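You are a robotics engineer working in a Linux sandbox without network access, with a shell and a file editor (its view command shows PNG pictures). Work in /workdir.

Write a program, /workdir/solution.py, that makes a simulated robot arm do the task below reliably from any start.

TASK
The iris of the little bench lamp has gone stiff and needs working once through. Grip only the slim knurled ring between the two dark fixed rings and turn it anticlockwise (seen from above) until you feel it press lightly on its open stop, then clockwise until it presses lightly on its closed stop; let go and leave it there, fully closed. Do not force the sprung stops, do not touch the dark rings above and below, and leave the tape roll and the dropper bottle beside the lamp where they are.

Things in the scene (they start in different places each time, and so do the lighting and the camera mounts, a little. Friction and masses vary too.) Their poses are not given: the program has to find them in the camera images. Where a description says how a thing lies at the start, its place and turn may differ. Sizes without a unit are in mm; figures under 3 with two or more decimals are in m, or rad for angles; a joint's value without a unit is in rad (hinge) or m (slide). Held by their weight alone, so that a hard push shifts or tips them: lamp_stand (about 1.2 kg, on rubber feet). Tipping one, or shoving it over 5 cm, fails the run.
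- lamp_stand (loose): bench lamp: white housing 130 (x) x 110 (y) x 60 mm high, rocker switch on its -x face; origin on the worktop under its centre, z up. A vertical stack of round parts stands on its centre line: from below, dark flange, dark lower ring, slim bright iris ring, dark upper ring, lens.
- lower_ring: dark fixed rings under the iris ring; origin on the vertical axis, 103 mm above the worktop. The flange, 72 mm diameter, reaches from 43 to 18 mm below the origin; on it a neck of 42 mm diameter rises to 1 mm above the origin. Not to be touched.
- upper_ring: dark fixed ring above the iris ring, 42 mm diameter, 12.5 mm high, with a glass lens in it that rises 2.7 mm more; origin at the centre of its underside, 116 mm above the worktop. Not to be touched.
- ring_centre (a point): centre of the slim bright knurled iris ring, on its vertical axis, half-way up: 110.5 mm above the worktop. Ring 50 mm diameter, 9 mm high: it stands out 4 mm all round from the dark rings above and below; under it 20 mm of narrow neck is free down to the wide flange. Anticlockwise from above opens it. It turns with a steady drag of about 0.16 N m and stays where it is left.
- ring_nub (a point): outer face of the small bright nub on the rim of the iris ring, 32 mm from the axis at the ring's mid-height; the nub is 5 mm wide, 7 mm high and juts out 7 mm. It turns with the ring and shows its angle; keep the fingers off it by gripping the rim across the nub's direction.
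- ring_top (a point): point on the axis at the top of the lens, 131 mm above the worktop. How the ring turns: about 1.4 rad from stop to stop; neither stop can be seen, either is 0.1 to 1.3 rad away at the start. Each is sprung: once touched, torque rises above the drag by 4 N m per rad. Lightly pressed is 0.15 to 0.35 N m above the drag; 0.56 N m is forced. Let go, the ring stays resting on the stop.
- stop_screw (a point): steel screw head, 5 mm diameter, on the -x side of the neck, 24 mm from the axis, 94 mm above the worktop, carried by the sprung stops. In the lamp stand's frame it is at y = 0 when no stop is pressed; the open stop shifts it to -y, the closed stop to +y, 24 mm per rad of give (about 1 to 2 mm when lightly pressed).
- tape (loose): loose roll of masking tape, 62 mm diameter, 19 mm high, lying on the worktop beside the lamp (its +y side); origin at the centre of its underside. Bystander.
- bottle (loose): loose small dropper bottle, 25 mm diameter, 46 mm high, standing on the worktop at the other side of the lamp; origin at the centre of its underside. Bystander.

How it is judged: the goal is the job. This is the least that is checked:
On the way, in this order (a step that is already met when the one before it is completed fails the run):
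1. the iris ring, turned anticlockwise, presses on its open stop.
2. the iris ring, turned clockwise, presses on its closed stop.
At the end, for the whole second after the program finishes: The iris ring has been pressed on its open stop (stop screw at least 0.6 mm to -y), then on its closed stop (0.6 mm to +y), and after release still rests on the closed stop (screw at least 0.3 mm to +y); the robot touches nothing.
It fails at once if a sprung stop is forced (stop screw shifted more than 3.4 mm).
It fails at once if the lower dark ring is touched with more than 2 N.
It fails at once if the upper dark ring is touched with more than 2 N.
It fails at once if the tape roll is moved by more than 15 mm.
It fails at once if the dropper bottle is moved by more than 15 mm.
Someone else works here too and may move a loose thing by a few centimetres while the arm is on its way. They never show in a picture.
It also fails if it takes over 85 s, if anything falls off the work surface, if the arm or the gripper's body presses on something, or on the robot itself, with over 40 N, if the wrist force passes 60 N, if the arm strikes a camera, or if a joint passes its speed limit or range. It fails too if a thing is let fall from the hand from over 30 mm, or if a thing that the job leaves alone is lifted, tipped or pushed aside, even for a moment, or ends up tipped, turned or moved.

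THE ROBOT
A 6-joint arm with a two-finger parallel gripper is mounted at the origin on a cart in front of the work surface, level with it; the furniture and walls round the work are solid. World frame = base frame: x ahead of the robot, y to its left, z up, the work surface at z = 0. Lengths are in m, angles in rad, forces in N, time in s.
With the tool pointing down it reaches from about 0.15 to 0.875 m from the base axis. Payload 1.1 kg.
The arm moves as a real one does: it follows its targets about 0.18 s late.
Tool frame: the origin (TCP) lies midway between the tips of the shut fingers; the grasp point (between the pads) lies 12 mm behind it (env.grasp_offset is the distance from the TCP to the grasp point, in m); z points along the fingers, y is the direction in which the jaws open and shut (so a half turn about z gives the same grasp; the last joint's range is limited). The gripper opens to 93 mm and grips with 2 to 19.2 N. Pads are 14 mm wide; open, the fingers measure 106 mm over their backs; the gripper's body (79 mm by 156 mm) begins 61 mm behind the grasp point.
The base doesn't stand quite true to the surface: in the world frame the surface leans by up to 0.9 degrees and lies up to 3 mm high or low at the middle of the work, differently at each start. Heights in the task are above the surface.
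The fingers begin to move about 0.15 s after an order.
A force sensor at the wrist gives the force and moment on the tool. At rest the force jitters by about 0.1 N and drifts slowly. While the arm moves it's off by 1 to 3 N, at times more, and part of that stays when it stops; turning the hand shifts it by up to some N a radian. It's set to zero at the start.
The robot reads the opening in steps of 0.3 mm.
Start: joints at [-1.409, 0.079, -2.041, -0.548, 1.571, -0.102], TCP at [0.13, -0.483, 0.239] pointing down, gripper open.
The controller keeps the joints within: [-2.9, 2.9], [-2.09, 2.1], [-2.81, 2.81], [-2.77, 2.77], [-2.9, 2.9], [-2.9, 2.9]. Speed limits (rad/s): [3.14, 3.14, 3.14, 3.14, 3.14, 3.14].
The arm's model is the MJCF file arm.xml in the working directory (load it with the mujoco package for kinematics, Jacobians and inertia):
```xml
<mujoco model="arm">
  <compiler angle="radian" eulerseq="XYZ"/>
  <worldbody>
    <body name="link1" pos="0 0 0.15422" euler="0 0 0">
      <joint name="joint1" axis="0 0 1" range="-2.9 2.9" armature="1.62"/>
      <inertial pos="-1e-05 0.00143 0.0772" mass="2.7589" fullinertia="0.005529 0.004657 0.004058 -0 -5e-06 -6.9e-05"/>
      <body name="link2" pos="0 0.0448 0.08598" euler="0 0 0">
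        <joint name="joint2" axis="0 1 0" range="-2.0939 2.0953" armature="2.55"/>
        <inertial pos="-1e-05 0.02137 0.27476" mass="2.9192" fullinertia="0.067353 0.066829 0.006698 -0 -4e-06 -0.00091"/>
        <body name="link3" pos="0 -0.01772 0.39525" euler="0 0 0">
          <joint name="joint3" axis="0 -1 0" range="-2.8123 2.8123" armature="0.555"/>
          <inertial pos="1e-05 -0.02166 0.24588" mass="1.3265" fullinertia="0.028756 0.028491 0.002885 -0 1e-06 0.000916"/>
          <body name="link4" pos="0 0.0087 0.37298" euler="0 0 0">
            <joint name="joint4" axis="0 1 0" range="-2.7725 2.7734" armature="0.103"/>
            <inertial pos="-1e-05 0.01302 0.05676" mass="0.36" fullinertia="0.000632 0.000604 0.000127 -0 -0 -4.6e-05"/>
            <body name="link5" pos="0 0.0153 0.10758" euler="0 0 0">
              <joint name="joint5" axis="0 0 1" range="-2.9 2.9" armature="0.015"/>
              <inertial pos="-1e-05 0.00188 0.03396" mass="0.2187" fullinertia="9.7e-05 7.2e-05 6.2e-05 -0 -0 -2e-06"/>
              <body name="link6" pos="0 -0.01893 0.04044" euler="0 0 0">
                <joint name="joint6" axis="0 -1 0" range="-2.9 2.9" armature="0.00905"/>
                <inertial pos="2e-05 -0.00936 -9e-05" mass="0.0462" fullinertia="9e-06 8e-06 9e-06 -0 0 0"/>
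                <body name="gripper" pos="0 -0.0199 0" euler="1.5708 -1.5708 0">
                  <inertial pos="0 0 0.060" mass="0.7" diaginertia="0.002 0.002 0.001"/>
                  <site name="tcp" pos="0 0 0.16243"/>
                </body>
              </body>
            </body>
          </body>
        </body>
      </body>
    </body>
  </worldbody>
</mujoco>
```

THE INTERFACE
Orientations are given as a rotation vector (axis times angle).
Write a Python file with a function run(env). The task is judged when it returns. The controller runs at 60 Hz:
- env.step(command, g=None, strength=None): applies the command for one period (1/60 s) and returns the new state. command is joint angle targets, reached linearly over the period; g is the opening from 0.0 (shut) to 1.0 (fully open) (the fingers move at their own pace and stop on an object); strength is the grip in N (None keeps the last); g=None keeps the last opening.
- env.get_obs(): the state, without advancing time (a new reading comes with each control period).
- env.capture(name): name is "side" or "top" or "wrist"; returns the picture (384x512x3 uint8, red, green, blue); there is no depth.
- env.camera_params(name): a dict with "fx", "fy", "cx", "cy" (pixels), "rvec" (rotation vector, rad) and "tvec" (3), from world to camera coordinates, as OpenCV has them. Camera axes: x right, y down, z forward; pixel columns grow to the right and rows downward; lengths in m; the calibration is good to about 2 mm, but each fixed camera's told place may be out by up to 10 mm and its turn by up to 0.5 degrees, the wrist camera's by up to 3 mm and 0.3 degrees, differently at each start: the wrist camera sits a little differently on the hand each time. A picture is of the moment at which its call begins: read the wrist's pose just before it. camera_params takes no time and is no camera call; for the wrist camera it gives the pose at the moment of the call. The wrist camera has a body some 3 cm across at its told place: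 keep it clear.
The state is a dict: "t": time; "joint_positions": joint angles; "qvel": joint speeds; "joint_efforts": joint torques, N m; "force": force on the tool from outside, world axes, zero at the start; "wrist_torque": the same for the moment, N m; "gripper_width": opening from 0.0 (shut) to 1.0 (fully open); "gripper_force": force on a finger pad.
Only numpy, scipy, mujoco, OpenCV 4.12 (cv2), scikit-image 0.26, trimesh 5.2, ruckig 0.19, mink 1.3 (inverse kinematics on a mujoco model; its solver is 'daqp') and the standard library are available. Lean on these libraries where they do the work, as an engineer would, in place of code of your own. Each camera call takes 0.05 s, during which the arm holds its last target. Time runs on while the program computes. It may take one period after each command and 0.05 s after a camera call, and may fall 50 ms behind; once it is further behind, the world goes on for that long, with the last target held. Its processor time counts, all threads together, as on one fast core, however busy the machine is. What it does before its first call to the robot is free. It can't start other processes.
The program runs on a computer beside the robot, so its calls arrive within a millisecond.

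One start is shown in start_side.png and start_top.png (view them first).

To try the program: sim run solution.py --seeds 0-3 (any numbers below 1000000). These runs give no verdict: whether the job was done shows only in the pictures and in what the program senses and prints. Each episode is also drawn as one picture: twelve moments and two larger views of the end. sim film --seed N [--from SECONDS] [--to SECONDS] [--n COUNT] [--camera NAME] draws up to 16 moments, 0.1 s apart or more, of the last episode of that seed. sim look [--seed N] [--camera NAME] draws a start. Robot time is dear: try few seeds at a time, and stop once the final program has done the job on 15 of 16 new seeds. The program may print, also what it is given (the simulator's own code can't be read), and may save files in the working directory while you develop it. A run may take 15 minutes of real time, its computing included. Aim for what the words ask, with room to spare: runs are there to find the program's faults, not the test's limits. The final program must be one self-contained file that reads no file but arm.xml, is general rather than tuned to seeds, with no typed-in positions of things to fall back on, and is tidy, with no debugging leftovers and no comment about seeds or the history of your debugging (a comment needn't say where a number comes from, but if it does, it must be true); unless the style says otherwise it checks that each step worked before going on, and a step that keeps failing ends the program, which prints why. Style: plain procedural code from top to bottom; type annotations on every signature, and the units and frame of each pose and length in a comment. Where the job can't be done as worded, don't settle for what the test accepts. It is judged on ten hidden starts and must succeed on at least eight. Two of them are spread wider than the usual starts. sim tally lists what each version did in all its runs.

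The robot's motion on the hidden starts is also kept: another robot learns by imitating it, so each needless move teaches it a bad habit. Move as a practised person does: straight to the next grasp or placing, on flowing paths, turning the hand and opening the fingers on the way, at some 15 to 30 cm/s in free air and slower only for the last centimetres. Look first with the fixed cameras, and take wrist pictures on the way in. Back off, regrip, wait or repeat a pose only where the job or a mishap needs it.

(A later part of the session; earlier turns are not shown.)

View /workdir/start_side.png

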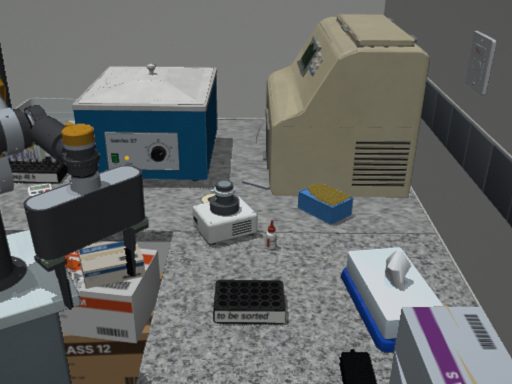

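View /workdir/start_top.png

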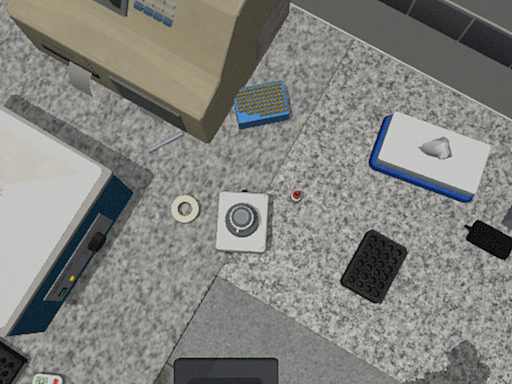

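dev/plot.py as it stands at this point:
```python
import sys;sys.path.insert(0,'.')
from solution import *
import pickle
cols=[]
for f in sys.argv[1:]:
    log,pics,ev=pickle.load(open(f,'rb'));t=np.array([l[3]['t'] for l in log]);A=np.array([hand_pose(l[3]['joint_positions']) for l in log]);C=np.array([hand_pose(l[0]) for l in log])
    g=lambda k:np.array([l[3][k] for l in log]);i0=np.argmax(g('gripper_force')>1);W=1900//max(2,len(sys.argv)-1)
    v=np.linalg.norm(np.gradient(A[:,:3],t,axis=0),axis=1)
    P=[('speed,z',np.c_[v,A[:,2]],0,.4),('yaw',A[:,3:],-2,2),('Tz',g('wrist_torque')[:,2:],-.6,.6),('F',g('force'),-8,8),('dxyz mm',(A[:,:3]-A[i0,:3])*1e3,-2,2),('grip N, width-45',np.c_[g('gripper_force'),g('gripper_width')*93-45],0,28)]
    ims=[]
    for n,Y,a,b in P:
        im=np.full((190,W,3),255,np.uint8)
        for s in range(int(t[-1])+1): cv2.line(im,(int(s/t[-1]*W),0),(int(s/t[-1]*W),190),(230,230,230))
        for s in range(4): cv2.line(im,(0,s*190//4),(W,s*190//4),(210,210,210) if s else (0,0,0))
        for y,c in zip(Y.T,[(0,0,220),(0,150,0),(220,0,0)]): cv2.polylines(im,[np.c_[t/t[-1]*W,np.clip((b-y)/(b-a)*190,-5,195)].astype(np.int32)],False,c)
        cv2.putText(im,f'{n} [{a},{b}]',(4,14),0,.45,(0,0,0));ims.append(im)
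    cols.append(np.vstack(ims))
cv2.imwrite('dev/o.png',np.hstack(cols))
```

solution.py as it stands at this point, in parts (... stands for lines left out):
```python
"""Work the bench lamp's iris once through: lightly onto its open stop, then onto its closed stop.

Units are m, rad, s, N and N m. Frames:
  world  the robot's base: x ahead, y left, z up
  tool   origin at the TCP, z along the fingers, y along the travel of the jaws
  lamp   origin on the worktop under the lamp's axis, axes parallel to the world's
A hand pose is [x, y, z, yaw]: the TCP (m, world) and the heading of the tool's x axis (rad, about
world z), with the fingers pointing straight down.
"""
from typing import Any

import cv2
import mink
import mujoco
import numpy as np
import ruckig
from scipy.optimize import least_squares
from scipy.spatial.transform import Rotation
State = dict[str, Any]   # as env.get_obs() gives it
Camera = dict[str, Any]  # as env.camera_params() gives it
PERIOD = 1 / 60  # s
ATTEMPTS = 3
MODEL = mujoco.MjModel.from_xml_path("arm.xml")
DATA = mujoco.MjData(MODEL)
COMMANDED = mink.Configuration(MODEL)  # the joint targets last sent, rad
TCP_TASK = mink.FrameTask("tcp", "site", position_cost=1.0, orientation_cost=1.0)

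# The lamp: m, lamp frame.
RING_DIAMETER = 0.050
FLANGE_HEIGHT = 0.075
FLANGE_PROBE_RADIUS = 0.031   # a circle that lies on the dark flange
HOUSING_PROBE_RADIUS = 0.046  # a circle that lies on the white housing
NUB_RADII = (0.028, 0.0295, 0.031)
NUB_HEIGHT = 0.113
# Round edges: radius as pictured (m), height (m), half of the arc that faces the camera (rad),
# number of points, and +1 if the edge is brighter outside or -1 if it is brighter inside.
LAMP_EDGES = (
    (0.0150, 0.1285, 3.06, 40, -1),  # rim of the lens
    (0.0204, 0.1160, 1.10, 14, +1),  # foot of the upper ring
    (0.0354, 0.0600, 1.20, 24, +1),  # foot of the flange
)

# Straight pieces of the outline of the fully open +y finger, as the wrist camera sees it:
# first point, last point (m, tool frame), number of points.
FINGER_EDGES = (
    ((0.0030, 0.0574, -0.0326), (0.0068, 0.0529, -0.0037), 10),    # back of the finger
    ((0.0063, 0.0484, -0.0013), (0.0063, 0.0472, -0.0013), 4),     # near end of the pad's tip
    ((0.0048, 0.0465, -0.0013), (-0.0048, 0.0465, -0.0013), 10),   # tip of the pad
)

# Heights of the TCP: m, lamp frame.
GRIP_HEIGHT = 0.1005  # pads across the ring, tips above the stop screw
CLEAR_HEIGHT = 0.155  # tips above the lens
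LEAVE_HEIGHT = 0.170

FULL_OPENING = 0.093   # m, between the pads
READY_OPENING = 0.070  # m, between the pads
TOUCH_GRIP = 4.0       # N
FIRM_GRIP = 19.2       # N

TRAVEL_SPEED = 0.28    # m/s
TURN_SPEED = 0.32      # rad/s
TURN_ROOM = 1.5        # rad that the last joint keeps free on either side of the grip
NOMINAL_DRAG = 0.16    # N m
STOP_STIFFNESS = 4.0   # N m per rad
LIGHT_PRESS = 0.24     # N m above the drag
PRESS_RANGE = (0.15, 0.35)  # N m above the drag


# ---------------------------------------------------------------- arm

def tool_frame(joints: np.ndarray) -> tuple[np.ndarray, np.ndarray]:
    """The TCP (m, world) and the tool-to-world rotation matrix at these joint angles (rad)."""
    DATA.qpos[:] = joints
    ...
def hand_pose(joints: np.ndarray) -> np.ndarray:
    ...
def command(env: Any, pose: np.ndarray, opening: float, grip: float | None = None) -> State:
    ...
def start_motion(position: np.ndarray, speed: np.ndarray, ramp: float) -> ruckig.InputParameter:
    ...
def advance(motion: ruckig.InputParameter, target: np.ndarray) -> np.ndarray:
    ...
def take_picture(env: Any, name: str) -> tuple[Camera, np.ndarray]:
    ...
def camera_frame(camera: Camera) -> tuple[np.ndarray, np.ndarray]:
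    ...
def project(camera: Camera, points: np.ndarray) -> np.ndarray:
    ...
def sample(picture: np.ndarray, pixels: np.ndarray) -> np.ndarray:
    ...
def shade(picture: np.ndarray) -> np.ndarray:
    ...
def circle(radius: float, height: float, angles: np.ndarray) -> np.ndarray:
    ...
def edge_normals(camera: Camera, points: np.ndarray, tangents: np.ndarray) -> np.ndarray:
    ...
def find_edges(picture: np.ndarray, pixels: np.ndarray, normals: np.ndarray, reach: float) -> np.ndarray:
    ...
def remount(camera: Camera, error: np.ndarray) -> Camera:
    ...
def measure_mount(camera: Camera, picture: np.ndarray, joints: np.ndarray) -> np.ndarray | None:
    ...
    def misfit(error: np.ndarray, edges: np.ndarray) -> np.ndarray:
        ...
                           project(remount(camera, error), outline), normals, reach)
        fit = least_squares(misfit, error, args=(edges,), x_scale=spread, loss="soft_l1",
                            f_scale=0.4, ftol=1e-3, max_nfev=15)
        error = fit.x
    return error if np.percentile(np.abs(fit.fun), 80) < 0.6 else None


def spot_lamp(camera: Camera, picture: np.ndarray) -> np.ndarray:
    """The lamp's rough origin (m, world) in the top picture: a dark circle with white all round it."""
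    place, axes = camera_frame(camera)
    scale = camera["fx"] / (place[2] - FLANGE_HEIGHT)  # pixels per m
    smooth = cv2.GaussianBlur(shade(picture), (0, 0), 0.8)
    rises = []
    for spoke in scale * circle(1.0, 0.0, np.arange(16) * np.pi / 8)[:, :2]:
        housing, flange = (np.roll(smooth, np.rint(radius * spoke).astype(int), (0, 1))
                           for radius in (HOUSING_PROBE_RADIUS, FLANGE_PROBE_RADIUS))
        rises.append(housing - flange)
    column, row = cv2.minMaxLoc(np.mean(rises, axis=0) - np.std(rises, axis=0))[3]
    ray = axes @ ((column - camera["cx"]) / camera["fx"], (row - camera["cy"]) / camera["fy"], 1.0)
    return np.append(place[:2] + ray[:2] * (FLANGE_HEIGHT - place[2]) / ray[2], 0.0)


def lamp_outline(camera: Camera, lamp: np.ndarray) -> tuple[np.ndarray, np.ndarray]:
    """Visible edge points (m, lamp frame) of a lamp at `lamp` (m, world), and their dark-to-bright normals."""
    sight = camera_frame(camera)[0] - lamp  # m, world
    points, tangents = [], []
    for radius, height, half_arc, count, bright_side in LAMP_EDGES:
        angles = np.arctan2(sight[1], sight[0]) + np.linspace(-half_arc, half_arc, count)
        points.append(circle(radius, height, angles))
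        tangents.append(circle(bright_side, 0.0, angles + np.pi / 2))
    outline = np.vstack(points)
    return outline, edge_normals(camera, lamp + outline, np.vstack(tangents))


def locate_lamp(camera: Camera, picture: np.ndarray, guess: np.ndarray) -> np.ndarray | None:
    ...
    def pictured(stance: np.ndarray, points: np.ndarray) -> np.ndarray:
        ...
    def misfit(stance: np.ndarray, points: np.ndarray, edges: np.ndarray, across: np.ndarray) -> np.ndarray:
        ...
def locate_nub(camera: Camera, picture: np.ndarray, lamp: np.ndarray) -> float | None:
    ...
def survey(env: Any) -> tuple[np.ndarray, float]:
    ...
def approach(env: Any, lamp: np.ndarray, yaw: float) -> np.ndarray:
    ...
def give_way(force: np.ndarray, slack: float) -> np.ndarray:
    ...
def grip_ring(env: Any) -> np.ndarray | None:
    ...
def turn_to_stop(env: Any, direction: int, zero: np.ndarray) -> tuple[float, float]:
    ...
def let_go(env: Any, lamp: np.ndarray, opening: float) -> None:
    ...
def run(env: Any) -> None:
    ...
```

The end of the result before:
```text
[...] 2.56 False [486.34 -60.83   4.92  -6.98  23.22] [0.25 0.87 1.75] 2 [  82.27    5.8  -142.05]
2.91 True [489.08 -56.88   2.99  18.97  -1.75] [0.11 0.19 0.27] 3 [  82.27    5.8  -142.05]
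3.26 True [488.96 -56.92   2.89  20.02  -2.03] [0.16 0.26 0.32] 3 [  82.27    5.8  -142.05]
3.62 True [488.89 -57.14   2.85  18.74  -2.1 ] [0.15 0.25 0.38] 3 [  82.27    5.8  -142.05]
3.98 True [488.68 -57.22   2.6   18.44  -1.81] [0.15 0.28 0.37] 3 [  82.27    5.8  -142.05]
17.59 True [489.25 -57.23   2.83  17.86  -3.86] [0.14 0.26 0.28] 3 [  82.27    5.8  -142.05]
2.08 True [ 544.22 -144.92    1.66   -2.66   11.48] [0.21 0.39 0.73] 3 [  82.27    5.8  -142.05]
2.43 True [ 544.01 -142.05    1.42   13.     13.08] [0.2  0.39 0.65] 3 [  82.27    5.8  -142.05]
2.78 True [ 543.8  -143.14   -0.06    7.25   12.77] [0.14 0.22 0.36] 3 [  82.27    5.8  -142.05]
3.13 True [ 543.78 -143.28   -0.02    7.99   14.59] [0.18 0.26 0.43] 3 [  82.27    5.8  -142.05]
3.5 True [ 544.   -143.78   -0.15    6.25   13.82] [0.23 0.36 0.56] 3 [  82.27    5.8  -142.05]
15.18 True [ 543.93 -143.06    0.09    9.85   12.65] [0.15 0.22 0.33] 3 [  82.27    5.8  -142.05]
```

```bash
cd /workdir; cat > dev/edit.py <<'E'
s=open('solution.py').read()
def rep(a,b):
    global s
    assert s.count(a)==1,(s.count(a),a);s=s.replace(a,b)
rep("  lamp   origin on the worktop under the lamp's axis, axes parallel to the world's","  ring   origin at the centre of the iris ring, axes parallel to the world's")
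s=s.replace("lamp frame","ring frame")
rep("""# The lamp: m, ring frame.
RING_DIAMETER = 0.050
FLANGE_HEIGHT = 0.075
""","""RING_HEIGHT = 0.1105   # m above the worktop, the ring's centre
FLANGE_HEIGHT = 0.075  # m above the worktop, about the flange's middle

# The lamp: m, ring frame.
RING_DIAMETER = 0.050
""")
rep("NUB_HEIGHT = 0.113","NUB_HEIGHT = 0.0025")
rep("0.0150, 0.1285,","0.0150, +0.0180,");rep("0.0204, 0.1160,","0.0204, +0.0055,");rep("0.0354, 0.0600,","0.0354, -0.0505,")
rep("GRIP_HEIGHT = 0.1005","GRIP_HEIGHT = -0.010");rep("CLEAR_HEIGHT = 0.155","CLEAR_HEIGHT = 0.040");rep("LEAVE_HEIGHT = 0.170","LEAVE_HEIGHT = 0.060")
rep("""LIGHT_PRESS = 0.24     # N m above the drag
PRESS_RANGE = (0.15, 0.35)  # N m above the drag
""","""
# Presses on a stop: N m above the drag.
PRESS_ENOUGH = 0.21         # the turn ends here
PRESS_CEILING = 0.28        # the most that the hand's target may ask for
LIGHT_PRESS = (0.15, 0.35)  # what the job calls lightly pressed
""")
rep("def spot_lamp(","def spot_ring(")
rep("The lamp's rough origin (m, world) in the top picture: a dark circle with white all round it.","The ring's rough centre (m, world) from the top picture: over a dark circle with white all round.")
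rep("/ ray[2], 0.0)","/ ray[2], RING_HEIGHT)")
s=s[:s.index("def lamp_outline")]+'''def lamp_outline(camera: Camera, ring: np.ndarray) -> tuple[np.ndarray, np.ndarray]:
    """The lamp's visible edge points (m, ring frame) and their dark-to-bright normals in the picture.

    `ring` is the ring's centre (m, world).
    """
    sight = camera_frame(camera)[0] - ring  # m, ring frame
    points, tangents = [], []
    for radius, height, half_arc, count, bright_side in LAMP_EDGES:
        angles = np.arctan2(sight[1], sight[0]) + np.linspace(-half_arc, half_arc, count)
        points.append(circle(radius, height, angles))
        tangents.append(circle(bright_side, 0.0, angles + np.pi / 2))
    outline = np.vstack(points)
    return outline, edge_normals(camera, ring + outline, np.vstack(tangents))


def locate_ring(camera: Camera, picture: np.ndarray, guess: np.ndarray) -> np.ndarray | None:
    """The ring's centre (m, world), sought within 7 cm of `guess` (m, world); None if it is not seen."""
    outline, normals = lamp_outline(camera, guess)
    places = guess + np.mgrid[-0.07:0.07:57j, -0.07:0.07:57j, 0:1].reshape(3, -1).T  # m, world
    reach = 0.0025 * camera["fx"] / np.linalg.norm(camera_frame(camera)[0] - guess)  # pixels
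    pixels, step = project(camera, places[:, None] + outline[::2]), reach * normals[::2]
    shades = shade(picture)
    contrast = np.clip(sample(shades, pixels + step) - sample(shades, pixels - step), -0.4, 0.4).mean(axis=1)
    if contrast.max() < 0.18:
        return None

    # A stance is the ring's centre (m, world) and the lamp's lean about world x and y (rad).
    stance = np.append(places[contrast.argmax()], (0.0, 0.0))
    spread = np.array([0.003, 0.003, 0.003, 0.008, 0.008])

    def pictured(trial: np.ndarray) -> np.ndarray:
        return project(camera, trial[:3] + Rotation.from_rotvec([*trial[3:], 0.0]).apply(outline))

    def misfit(trial: np.ndarray, edges: np.ndarray) -> np.ndarray:
        across = ((pictured(trial) - edges) * normals).sum(axis=1)
        return np.append(across, 0.4 * (trial[2:] - (RING_HEIGHT, 0.0, 0.0)) / spread[2:])

    for _ in range(2):
        outline, normals = lamp_outline(camera, stance[:3])
        edges = find_edges(picture, pictured(stance), normals, 1.2 * reach)
        fit = least_squares(misfit, stance, args=(edges,), x_scale=spread, loss="soft_l1",
                            f_scale=0.4, ftol=1e-3, max_nfev=12)
        stance = fit.x
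    fits_well = np.percentile(np.abs(fit.fun), 75) < 0.9 and abs(stance[2] - RING_HEIGHT) < 0.012
    return stance[:3] if fits_well else None


def locate_nub(camera: Camera, picture: np.ndarray, ring: np.ndarray) -> float | None:
    """The nub's direction (rad, about world z) from the ring's centre (m, world); None if it is not seen."""
    angles = np.radians(np.arange(0.0, 360.0, 2.0))
    points = ring + np.array([circle(radius, NUB_HEIGHT, angles) for radius in NUB_RADII])  # m, world
    profile = sample(shade(picture), project(camera, points))
    peak = (profile - np.maximum(np.roll(profile, 8, axis=1), np.roll(profile, -8, axis=1))).mean(axis=0)
    return float(angles[peak.argmax()]) if peak.max() > 0.08 else None


# ---------------------------------------------------------------- steps of the job

def survey(env: Any) -> tuple[np.ndarray, float]:
    """From the top camera: the ring's centre (m, world) and the nub's direction (rad, about world z)."""
    for _ in range(ATTEMPTS):
        camera, picture = take_picture(env, "top")
        ring = locate_ring(camera, picture, spot_ring(camera, picture))
        nub = None if ring is None else locate_nub(camera, picture, ring)
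        if nub is not None:
            return ring, nub
    raise RuntimeError("the top camera does not show the lamp and its nub")


def grip_yaw(ring: np.ndarray, nub: float) -> float:
    """The yaw (rad, world) that grips `ring` (m, world) across `nub` (rad, world) with room to turn."""
    bearing = np.arctan2(ring[1], ring[0])  # rad, world: the yaw with the last joint near mid-range
    twist = (nub - bearing + np.pi / 2) % np.pi - np.pi / 2
    limit = MODEL.jnt_range[-1, 1] - TURN_ROOM
    return float(bearing + np.clip(twist, -limit, limit))


def approach(env: Any, ring: np.ndarray, yaw: float) -> np.ndarray:
    """Sweep over the lamp and down round its ring, correcting the aim from wrist pictures on the way.

    `ring` is the ring's centre as last seen (m, world) and `yaw` that of the grip (rad, world).
    The fingers must be fully open. Returns the centre as the wrist camera last saw it (m, world).
    """
    pose = hand_pose(COMMANDED.q)  # m and rad, world
    way = np.abs(ring[:2] - pose[:2]) + 1e-6  # m along world x and y
    speed = np.maximum(TRAVEL_SPEED * way / np.linalg.norm(way), 0.15)  # m/s along world x and y
    travel = start_motion(pose[[0, 1, 3]], np.append(speed, 1.4), 0.4)
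    descent = start_motion(pose[2:3], np.array([0.15]), 0.3)
    fingers = [take_picture(env, "wrist")[1]]  # averaging these blurs the scene behind the fingers
    state, mount, opening = env.get_obs(), None, FULL_OPENING
    next_look, misses, confirmed = 0.0, 0, False
    deadline = state["t"] + 12.0  # s

    while state["t"] < deadline:
        actual = hand_pose(state["joint_positions"])  # m and rad, world
        gap = np.linalg.norm(ring[:2] - actual[:2])   # m still to go, level
        above = actual[2] - ring[2] - GRIP_HEIGHT     # m still to go, down
        if confirmed and gap < 0.001 and abs(above) < 0.003 and abs(actual[3] - yaw) < 0.02:
            return ring

        if gap < 0.06 and state["t"] >= next_look and (above > 0.008 or not confirmed):
            camera, picture = take_picture(env, "wrist")
            if mount is None or len(fingers) < 3:
                fingers.append(picture)
                mount = measure_mount(camera, np.mean(fingers, axis=0), state["joint_positions"])
            seen = None if mount is None else locate_ring(remount(camera, mount), picture, ring)  # m, world
            confirmed = seen is not None and len(fingers) >= 3 and np.linalg.norm(seen - ring) < 0.008
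            ring, misses = (ring, misses + 1) if seen is None else (seen, 0)
            if misses > 2 * ATTEMPTS:
                raise RuntimeError("the wrist camera does not show the fingers and the lamp clearly")
            next_look = state["t"] + 0.33

        # The fingers go below the lens only when two sightings agree and the hand is over the lamp.
        off_axis = np.linalg.norm(ring[:2] - pose[:2])  # m, level
        if confirmed and off_axis < 0.010:
            height = ring[2] + GRIP_HEIGHT  # m, world
            opening = READY_OPENING if above < 0.030 and gap < 0.004 else opening
        else:
            height = ring[2] + CLEAR_HEIGHT if off_axis < 0.08 else pose[2]
        pose[[0, 1, 3]] = advance(travel, np.append(ring[:2], yaw))
        pose[2:3] = advance(descent, np.array([height]))
        state = command(env, pose, opening, TOUCH_GRIP)
    raise RuntimeError("the hand did not settle round the ring")


def give_way(force: np.ndarray, slack: float) -> np.ndarray:
    """One period's step (m, world) that eases the part of a force (N, world) beyond `slack` (N)."""
    size = np.linalg.norm(force)
    speed = np.clip(0.0005 * (size - slack), 0.0, 0.003)  # m/s
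    return force / max(size, slack) * speed * PERIOD


def holds_ring(state: State, grip: float) -> bool:
    """Whether the pads press with at least `grip` (N) on something as wide as the ring."""
    width = state["gripper_width"] * FULL_OPENING  # m, between the pads
    return abs(width - RING_DIAMETER) < 0.0025 and state["gripper_force"] >= grip


def grip_ring(env: Any) -> np.ndarray | None:
    """Close gently on the ring, centre on it by feel and squeeze.

    Returns the wrist sensor's zero, [force (N), moment (N m)] in world axes, as read before the
    fingers touch; None if what they close on is not as wide as the ring.
    """
    pose = hand_pose(COMMANDED.q)  # m and rad, world
    openings = np.maximum(READY_OPENING - CLOSING_SPEED * np.arange(0.0, 2.0, PERIOD), SHUT_OPENING)  # m
    states = [command(env, pose, opening, TOUCH_GRIP) for opening in openings[:15]]
    zero = np.mean([np.append(state["force"], state["wrist_torque"]) for state in states], axis=0)
    grip = TOUCH_GRIP
    for opening in openings[15:]:
        state = command(env, pose, opening, grip)
        pose[:3] += give_way(state["force"] - zero[:3], 1.0)
        if holds_ring(state, 0.85 * FIRM_GRIP):
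            return zero
        if holds_ring(state, 0.5 * TOUCH_GRIP):
            grip = min(grip + GRIP_RATE * PERIOD, FIRM_GRIP)
    return None


def take_ring(env: Any, ring: np.ndarray, nub: float) -> tuple[np.ndarray, np.ndarray]:
    """Reach for the ring (m, world) and grip it across `nub` (rad, world).

    Returns the ring's centre (m, world) and the sensor's zero from `grip_ring`.
    """
    for offset in (0.0, np.pi / 4, -np.pi / 4):  # rad; a retry turns aside in case the nub was in the way
        ring = approach(env, ring, grip_yaw(ring, nub + offset))
        zero = grip_ring(env)
        if zero is not None:
            return ring, zero
        withdraw(env, ring, FULL_OPENING)
    raise RuntimeError("the fingers do not close cleanly on the ring")


def turn_to_stop(env: Any, direction: int, zero: np.ndarray) -> tuple[float, float]:
    """Turn the ring (+1 anticlockwise from above, -1 clockwise) until it presses on its stop.

    `zero` is the sensor's zero from `grip_ring`. Returns the angle turned (rad) and the press
    (N m above the drag).
    """
    pose, state = hand_pose(COMMANDED.q), env.get_obs()  # pose: m and rad, world
    start = pose[3]        # rad, world
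    aim, speed = 0.0, 0.0  # rad from the start, rad/s
    angles, torques = np.empty(0), np.empty(0)  # rad from the start, N m against the turn
    for _ in range(round(20.0 / PERIOD)):
        turned = direction * ((hand_pose(state["joint_positions"])[3] - start + np.pi) % (2 * np.pi) - np.pi)
        angles = np.append(angles, turned)
        torques = np.append(torques, -direction * (state["wrist_torque"][2] - zero[5]))

        # The drag is read where the ring runs free: past the wind-up, short of any stop.
        free = (angles > 0.05) & (angles < max(0.10, turned - 0.15))
        drag = np.median(torques[free]) if free.sum() >= 5 else NOMINAL_DRAG
        press = float(np.mean(torques[-4:]) - drag)
        slipping = turned > 0.25 and np.all(torques[angles > turned - 0.15] > drag + 0.08)
        if press > PRESS_ENOUGH or slipping:
            return turned, press
        if turned > TRAVEL_RANGE[1]:
            raise RuntimeError("no stop was felt within the ring's travel")
        if not holds_ring(state, 0.0):
            raise RuntimeError("the ring is no longer between the pads")

        # The target never leads the hand by more than the stop may still give, so the lag cannot force it.
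        speed = min(speed + 2.0 * PERIOD, TURN_SPEED)
        aim = min(aim + speed * PERIOD, np.mean(angles[-4:]) + (PRESS_CEILING - press) / STOP_STIFFNESS)
        pose[3] = start + direction * aim
        pose[:3] += give_way(state["force"] - zero[:3], 2.0)
        state = command(env, pose, SHUT_OPENING, FIRM_GRIP)
    raise RuntimeError("the ring did not reach its stop in time")


def work_iris(env: Any, zero: np.ndarray) -> None:
    """Press the held ring lightly on its open stop, then on its closed stop; `zero` is from `grip_ring`."""
    for name, direction, least_turn in (("open", +1, 0.05), ("closed", -1, TRAVEL_RANGE[0])):
        turned, press = turn_to_stop(env, direction, zero)
        if turned < least_turn:
            raise RuntimeError(f"the ring jammed after {turned:.2f} rad, short of its {name} stop")
        if not LIGHT_PRESS[0] <= press <= LIGHT_PRESS[1]:
            raise RuntimeError(f"the press on the {name} stop, {press:.2f} N m, is outside the light range")
        print(f"{name} stop pressed with {press:.2f} N m above the drag after {turned:.2f} rad")


def ease_grip(env: Any) -> None:
    """Slacken the grip gradually, so that the sprung stop settles and does not flick the ring away."""
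    pose = hand_pose(COMMANDED.q)  # m and rad, world
    for grip in np.arange(FIRM_GRIP, LEAST_GRIP, -GRIP_RATE * PERIOD):
        command(env, pose, SHUT_OPENING, grip)


def withdraw(env: Any, ring: np.ndarray, opening: float) -> None:
    """Open the fingers to `opening` (m) and, once they are off the ring (m, world), rise clear of it."""
    pose = hand_pose(COMMANDED.q)  # m and rad, world
    rise = start_motion(pose[2:3], np.array([0.2]), 0.25)
    height = ring[2:] + LEAVE_HEIGHT  # m, world
    for _ in range(round(4.0 / PERIOD)):
        state = command(env, pose, opening)
        if state["gripper_width"] * FULL_OPENING > RING_DIAMETER + 0.010:
            pose[2:3] = advance(rise, height)
        if hand_pose(state["joint_positions"])[2] > height[0] - 0.003:
            return
    raise RuntimeError("the hand did not come clear of the lamp")


def run(env: Any) -> None:
    """Find the lamp, grip its ring, press the open stop and then the closed stop, and let go."""
    COMMANDED.update(env.get_obs()["joint_positions"])
    try:
        ring, nub = survey(env)  # m and rad, world
        ring, zero = take_ring(env, ring, nub)
        try:
            work_iris(env, zero)
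        finally:
            ease_grip(env)
            withdraw(env, ring, READY_OPENING)
    except RuntimeError as error:
        print(f"stopped: {error}")
'''
rep("""TOUCH_GRIP = 4.0       # N
FIRM_GRIP = 19.2       # N
""","""SHUT_OPENING = 0.044   # m, between the pads: narrower than the ring, wider than the dark rings
CLOSING_SPEED = 0.07   # m/s
LEAST_GRIP = 2.0       # N
TOUCH_GRIP = 4.0       # N
FIRM_GRIP = 19.2       # N
GRIP_RATE = 60.0       # N/s
""")
rep("NOMINAL_DRAG =","TRAVEL_RANGE = (1.2, 1.9)  # rad that the hand may turn from one press to the other\nNOMINAL_DRAG =")
open('solution.py','w').write(s)
E
python dev/edit.py; sed -i 's/locate_lamp/locate_ring/g' dev/wrap.py dev/g.py; rm dev/r_*; sed -i 's/^import pickle/import pickle;np.set_printoptions(suppress=True)/' dev/wrap.py
cat solution.py dev/wrap.py > dev/t.py; sim run dev/t.py --seeds 0,2,3,4; python dev/plot.py dev/r_*.pkl
```

View /workdir/dev/o.png

```text
seed 0: ran (11.9 s)
  peaks (forces smoothed over 0.04 s; joint_speed as a share of its limit): {'wrist_N': 3.87, 'joint_speed': 0.22}
  printed:
    stopped: the press on the open stop, 0.11 N m, is outside the light range
    0.0 [  130.  -482.   238. -1307.] [494.9 -59.4 113.5]
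    mount [ 0.8  0.7 -0.9 -2.   1.9 -2.7]
    2.33 [ 457. -102.  237. -825.] [489.3 -61.2 117. ]
    mount [ 0.8  0.7 -0.9 -2.1  1.8 -2.9]
    2.67 [ 490.  -65.  213. -762.] [489.  -58.9 113.8]
    3.0 [ 492.  -60.  171. -741.] [488.8 -59.1 113.4]
    3.33 [ 490.  -59.  130. -734.] [488.5 -59.2 113. ]
    dev/r_61592.pkl
seed 2: ran (15.97 s)
  peaks (forces smoothed over 0.04 s; joint_speed as a share of its limit): {'wrist_N': 5.21, 'joint_speed': 0.21}
  printed:
    open stop pressed with 0.21 N m above the drag after 0.67 rad
    stopped: the press on the closed stop, 0.14 N m, is outside the light range
    0.0 [  130.  -483.   238. -1307.] [573.8 -27.8 110.6]
    mount [-0.8  0.3  0.6 -6.5 10.2  4.3]
    2.6 [ 533.  -70.  238. -421.] [566.5 -29.3 112.2]
    mount [-0.4  0.8  0.5 -3.5  7.9  4.3]
    2.93 [ 568.  -33.  213. -317.] [565.3 -29.7 110.5]
    3.27 [ 569.  -28.  172. -286.] [564.7 -30.  109.8]
    3.6 [ 566.  -29.  130. -277.] [564.6 -30.4 109.8]
    dev/r_91580.pkl
seed 3: ran (16.23 s)
  peaks (forces smoothed over 0.04 s; joint_speed as a share of its limit): {'wrist_N': 8.06, 'joint_speed': 0.18}
  printed:
    open stop pressed with 0.21 N m above the drag after 0.72 rad
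    stopped: no stop was felt within the ring's travel
    0.0 [  130.  -483.   238. -1307.] [ 626.4 -209.4  109.7]
    mount [-0.5 -1.3 -1.7 -4.6  5.2 -1.4]
    2.37 [ 578. -238.  238.  -54.] [ 625.5 -201.4  109.9]
    mount [-0.2 -1.2 -1.7 -4.2  3.4 -0.6]
    2.7 [ 620. -211.  213.  108.] [ 625.1 -201.1  108.8]
    3.03 [ 626. -202.  171.  138.] [ 624.9 -201.4  108.4]
    3.37 [ 625. -202.  128.  140.] [ 624.7 -201.7  108. ]
    dev/r_43543.pkl
seed 4: ran (9.97 s)
  peaks (forces smoothed over 0.04 s; joint_speed as a share of its limit): {'wrist_N': 4.02, 'joint_speed': 0.21}
  printed:
    stopped: the press on the open stop, 0.14 N m, is outside the light range
    0.0 [  130.  -483.   238. -1307.] [509.9 -85.  110.9]
    mount [-0.3 -2.2  1.7 -1.9  3.4 -2.2]
    2.3 [ 470. -126.  238. -401.] [517.9 -87.8 115.4]
    mount [-0.2 -2.2  1.7 -1.9  3.  -2. ]
    2.63 [ 505.  -90.  213. -279.] [517.8 -87.4 114.4]
    2.97 [ 518.  -87.  172. -248.] [517.7 -87.5 113.9]
    3.3 [ 519.  -88.  130. -244.] [517.6 -87.7 113.6]
    dev/r_63407.pkl
seed 0 drawn, picture: /workdir/pics/film_18_0.png
seed 2 drawn, picture: /workdir/pics/film_18_2.png
seed 3 drawn, picture: /workdir/pics/film_18_3.png
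seed 4 drawn, picture: /workdir/pics/film_18_4.png
4 run
```

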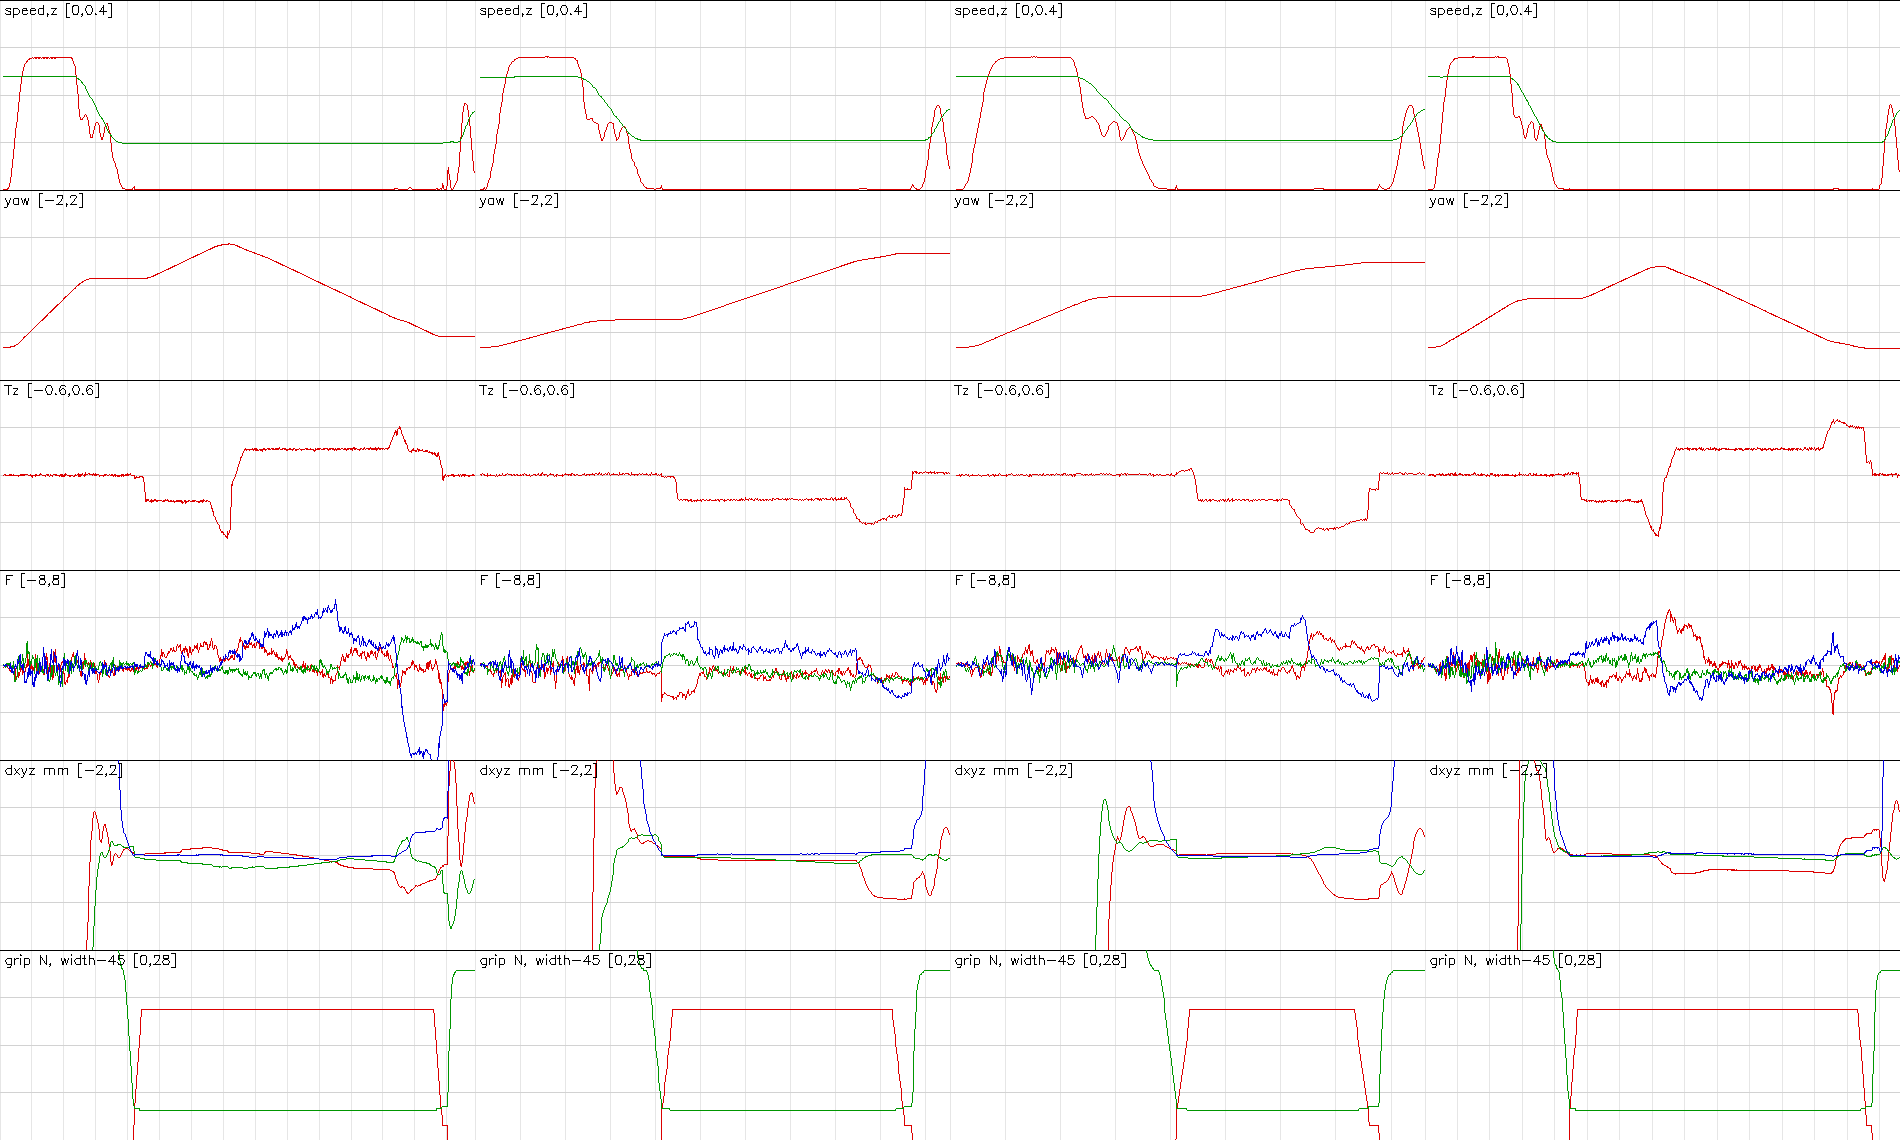

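```bash
cd /workdir; cat > dev/h.py <<'E'
import sys;sys.path.insert(0,'.')
from solution import *
import pickle
np.set_printoptions(precision=1,suppress=True,linewidth=170)
G=lambda im:cv2.cvtColor(im.astype(np.float32),cv2.COLOR_RGB2GRAY)
def hyaw(c,g,L):
    g=cv2.GaussianBlur(shade(g),(0,0),.8);A=np.radians(np.arange(-90,90,.1));sc=0
    for k,(h,w) in enumerate([(.065,.04),(.055,.05)]*2):
        n=circle(1,0,A+k*np.pi/2)[:,None];t=circle(1,0,A+(k+1)*np.pi/2)[:,None];s=np.linspace(-w,w,60)[:,None]
        f=lambda d:sample(g,project(c,L+[0,0,-.054]+n*(h+d)+t*s))
        sc=sc+np.max([np.clip(f(d-.001)-f(d+.001),-.5,.5).mean(1) for d in np.arange(-.003,.003,.0003)],0)
    return np.degrees(A[sc.argmax()])
T=[]
for f in sys.argv[1:]:
    log,pics,ev=pickle.load(open(f,'rb'));L=ev[-1][2]/1e3;m=[e[1] for e in ev if e[0]=='mount'][-1]/1e3;r=[];col=[]
    for n,o,c,im in (pics[-3],pics[-1]):
        c=remount(c,m);s=locate_ring(c,G(im),L);r.append(np.r_[s*1e3,hyaw(c,G(im),s)])
        P=L+np.mgrid[.1:-.1:230j,.1:-.1:230j,-.054:0][...,0].transpose(1,2,0);col.append(sample(im,project(c,P)))
    g=lambda k:np.array([l[3][k] for l in log]);on=g('gripper_force')>19
    print(f,'lamp moved mm, deg',r[1]-r[0],'yaw',r[0][3].round(1),'Tz %.2f %.2f'%(g('wrist_torque')[:,2].min(),g('wrist_torque')[:,2].max()),'Fz',np.percentile(g('force')[on,2],[10,50,100]),'Fxy %.1f'%np.linalg.norm(g('force')[on,:2],axis=1).max(),'j6 %.2f'%abs(g('joint_positions')[:,5]).max(),'top err',ev[0][2][:2]-L[:2]*1e3);T.append(np.vstack(col))
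T+=[T[0]*0]*(-len(T)%8 if len(T)>8 else 0)
cv2.imwrite('dev/o2.png',np.vstack([np.hstack(T[i:i+8]) for i in range(0,len(T),8)])[...,::-1])
E
python dev/h.py dev/r_*.pkl
```

View /workdir/dev/o2.png

```text
dev/r_43543.pkl lamp moved mm, deg [ -0.6   0.1  -0.3 -21.3] yaw 4.0 Tz -0.40 0.30 Fz [-4.9  1.5  5.5] Fxy 2.6 j6 1.25 top err [ 1.7 -7.7]
dev/r_61592.pkl lamp moved mm, deg [-0.9  0.3  0.2  8.1] yaw -25.0 Tz -0.31 0.02 Fz [-0.9  1.2  3.7] Fxy 3.0 j6 0.90 top err [ 6.4 -0.2]
dev/r_63407.pkl lamp moved mm, deg [-0.8  0.2  0.3  6.3] yaw -21.8 Tz -0.36 0.04 Fz [-0.9  2.3  4.2] Fxy 2.8 j6 0.74 top err [-7.7  2.7]
dev/r_91580.pkl lamp moved mm, deg [ 0.6 -0.3  0.8 -7.3] yaw -21.3 Tz -0.39 0.35 Fz [-1.6 -0.2  3.7] Fxy 4.8 j6 1.19 top err [9.2 2.6]
```

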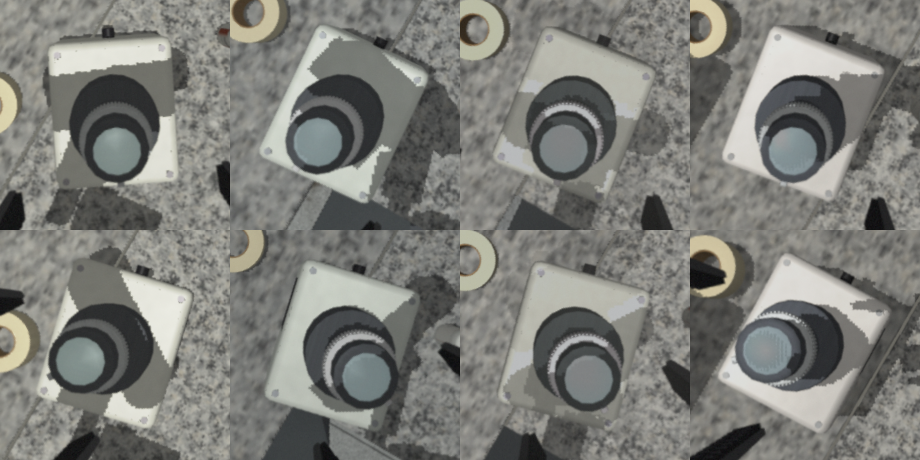

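```bash
cd /workdir; cat > dev/edit.py <<'E'
s=open('solution.py').read()
def rep(a,b):
    global s
    assert s.count(a)==1,(s.count(a),a);s=s.replace(a,b)
rep(s[s.index("def give_way"):s.index("def holds_ring")],'''def comply(force: np.ndarray, load: float) -> np.ndarray:
    """One period's step (m, world) that yields to the side force and bears down with `load` (N).

    `force` is the force on the tool (N, world).
    """
    side = force[:2] - np.clip(force[:2], -1.0, 1.0)  # N beyond the sensor's wander
    return np.clip(0.0005 * np.append(side, force[2] - load), -0.004, 0.004) * PERIOD


''')
rep("""        pose[:3] += give_way(state["force"] - zero[:3], 1.0)
        if holds_ring(state, 0.85 * FIRM_GRIP):
            return zero
        if holds_ring(state, 0.5 * TOUCH_GRIP):
""","""        force = state["force"] - zero[:3]  # N, world
        if holds_ring(state, 0.85 * FIRM_GRIP) and force[2] > 0.5 * HOLD_DOWN:
            return zero
        if holds_ring(state, 0.5 * TOUCH_GRIP):
            pose[:3] += comply(force, HOLD_DOWN * grip / FIRM_GRIP)
""")
rep('give_way(state["force"] - zero[:3], 2.0)','comply(state["force"] - zero[:3], HOLD_DOWN)')
rep("centre on it by feel and squeeze.","centre on it by feel, squeeze and bear down.")
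rep("GRIP_RATE = 60.0       # N/s\n","GRIP_RATE = 60.0       # N/s\nHOLD_DOWN = 10.0       # N; under its own weight alone the lamp turns on its feet at a stop\n")
open('solution.py','w').write(s)
E
python dev/edit.py; rm dev/r_*; sed -i "s/g('force'),-8,8)/g('force'),-16,16),('cmd mm',(C[:,:3]-A[i0,:3])*1e3,-6,6)/" dev/plot.py
cat solution.py dev/wrap.py > dev/t.py; sim run dev/t.py --seeds 0,3,4 | grep -v '\]$'; python dev/plot.py dev/r_*.pkl;python dev/h.py dev/r_*.pkl
```

View /workdir/dev/o.png

```text
seed 0: ran (17.4 s)
  peaks (forces smoothed over 0.04 s; joint_speed as a share of its limit): {'wrist_N': 11.61, 'joint_speed': 0.22}
  printed:
    open stop pressed with 0.21 N m above the drag after 1.28 rad
    closed stop pressed with 0.21 N m above the drag after 1.62 rad
    dev/r_61592.pkl
seed 3: ran (15.77 s)
  peaks (forces smoothed over 0.04 s; joint_speed as a share of its limit): {'wrist_N': 13.15, 'joint_speed': 0.18}
  printed:
    open stop pressed with 0.21 N m above the drag after 0.71 rad
    closed stop pressed with 0.21 N m above the drag after 1.62 rad
    dev/r_43543.pkl
seed 4: ran (15.18 s)
  peaks (forces smoothed over 0.04 s; joint_speed as a share of its limit): {'wrist_N': 11.94, 'joint_speed': 0.21}
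  printed:
    open stop pressed with 0.21 N m above the drag after 0.60 rad
    closed stop pressed with 0.21 N m above the drag after 1.62 rad
    dev/r_63407.pkl
seed 0 drawn, picture: /workdir/pics/film_21_0.png
seed 3 drawn, picture: /workdir/pics/film_21_3.png
seed 4 drawn, picture: /workdir/pics/film_21_4.png
3 run
dev/r_43543.pkl lamp moved mm, deg [ 0.1 -0.4 -0.2 -0.3] yaw 4.0 Tz -0.40 0.40 Fz [ 8.4  9.6 12.6] Fxy 5.3 j6 1.25 top err [ 1.7 -7.7]
dev/r_61592.pkl lamp moved mm, deg [-0.  -0.1 -0.1  0. ] yaw -25.0 Tz -0.38 0.41 Fz [ 7.9  9.2 11.7] Fxy 6.3 j6 0.85 top err [ 6.4 -0.2]
dev/r_63407.pkl lamp moved mm, deg [ 0.  -0.1 -0.1  0.1] yaw -21.8 Tz -0.39 0.39 Fz [ 8.4  9.9 12.4] Fxy 4.7 j6 1.00 top err [-7.7  2.7]
```

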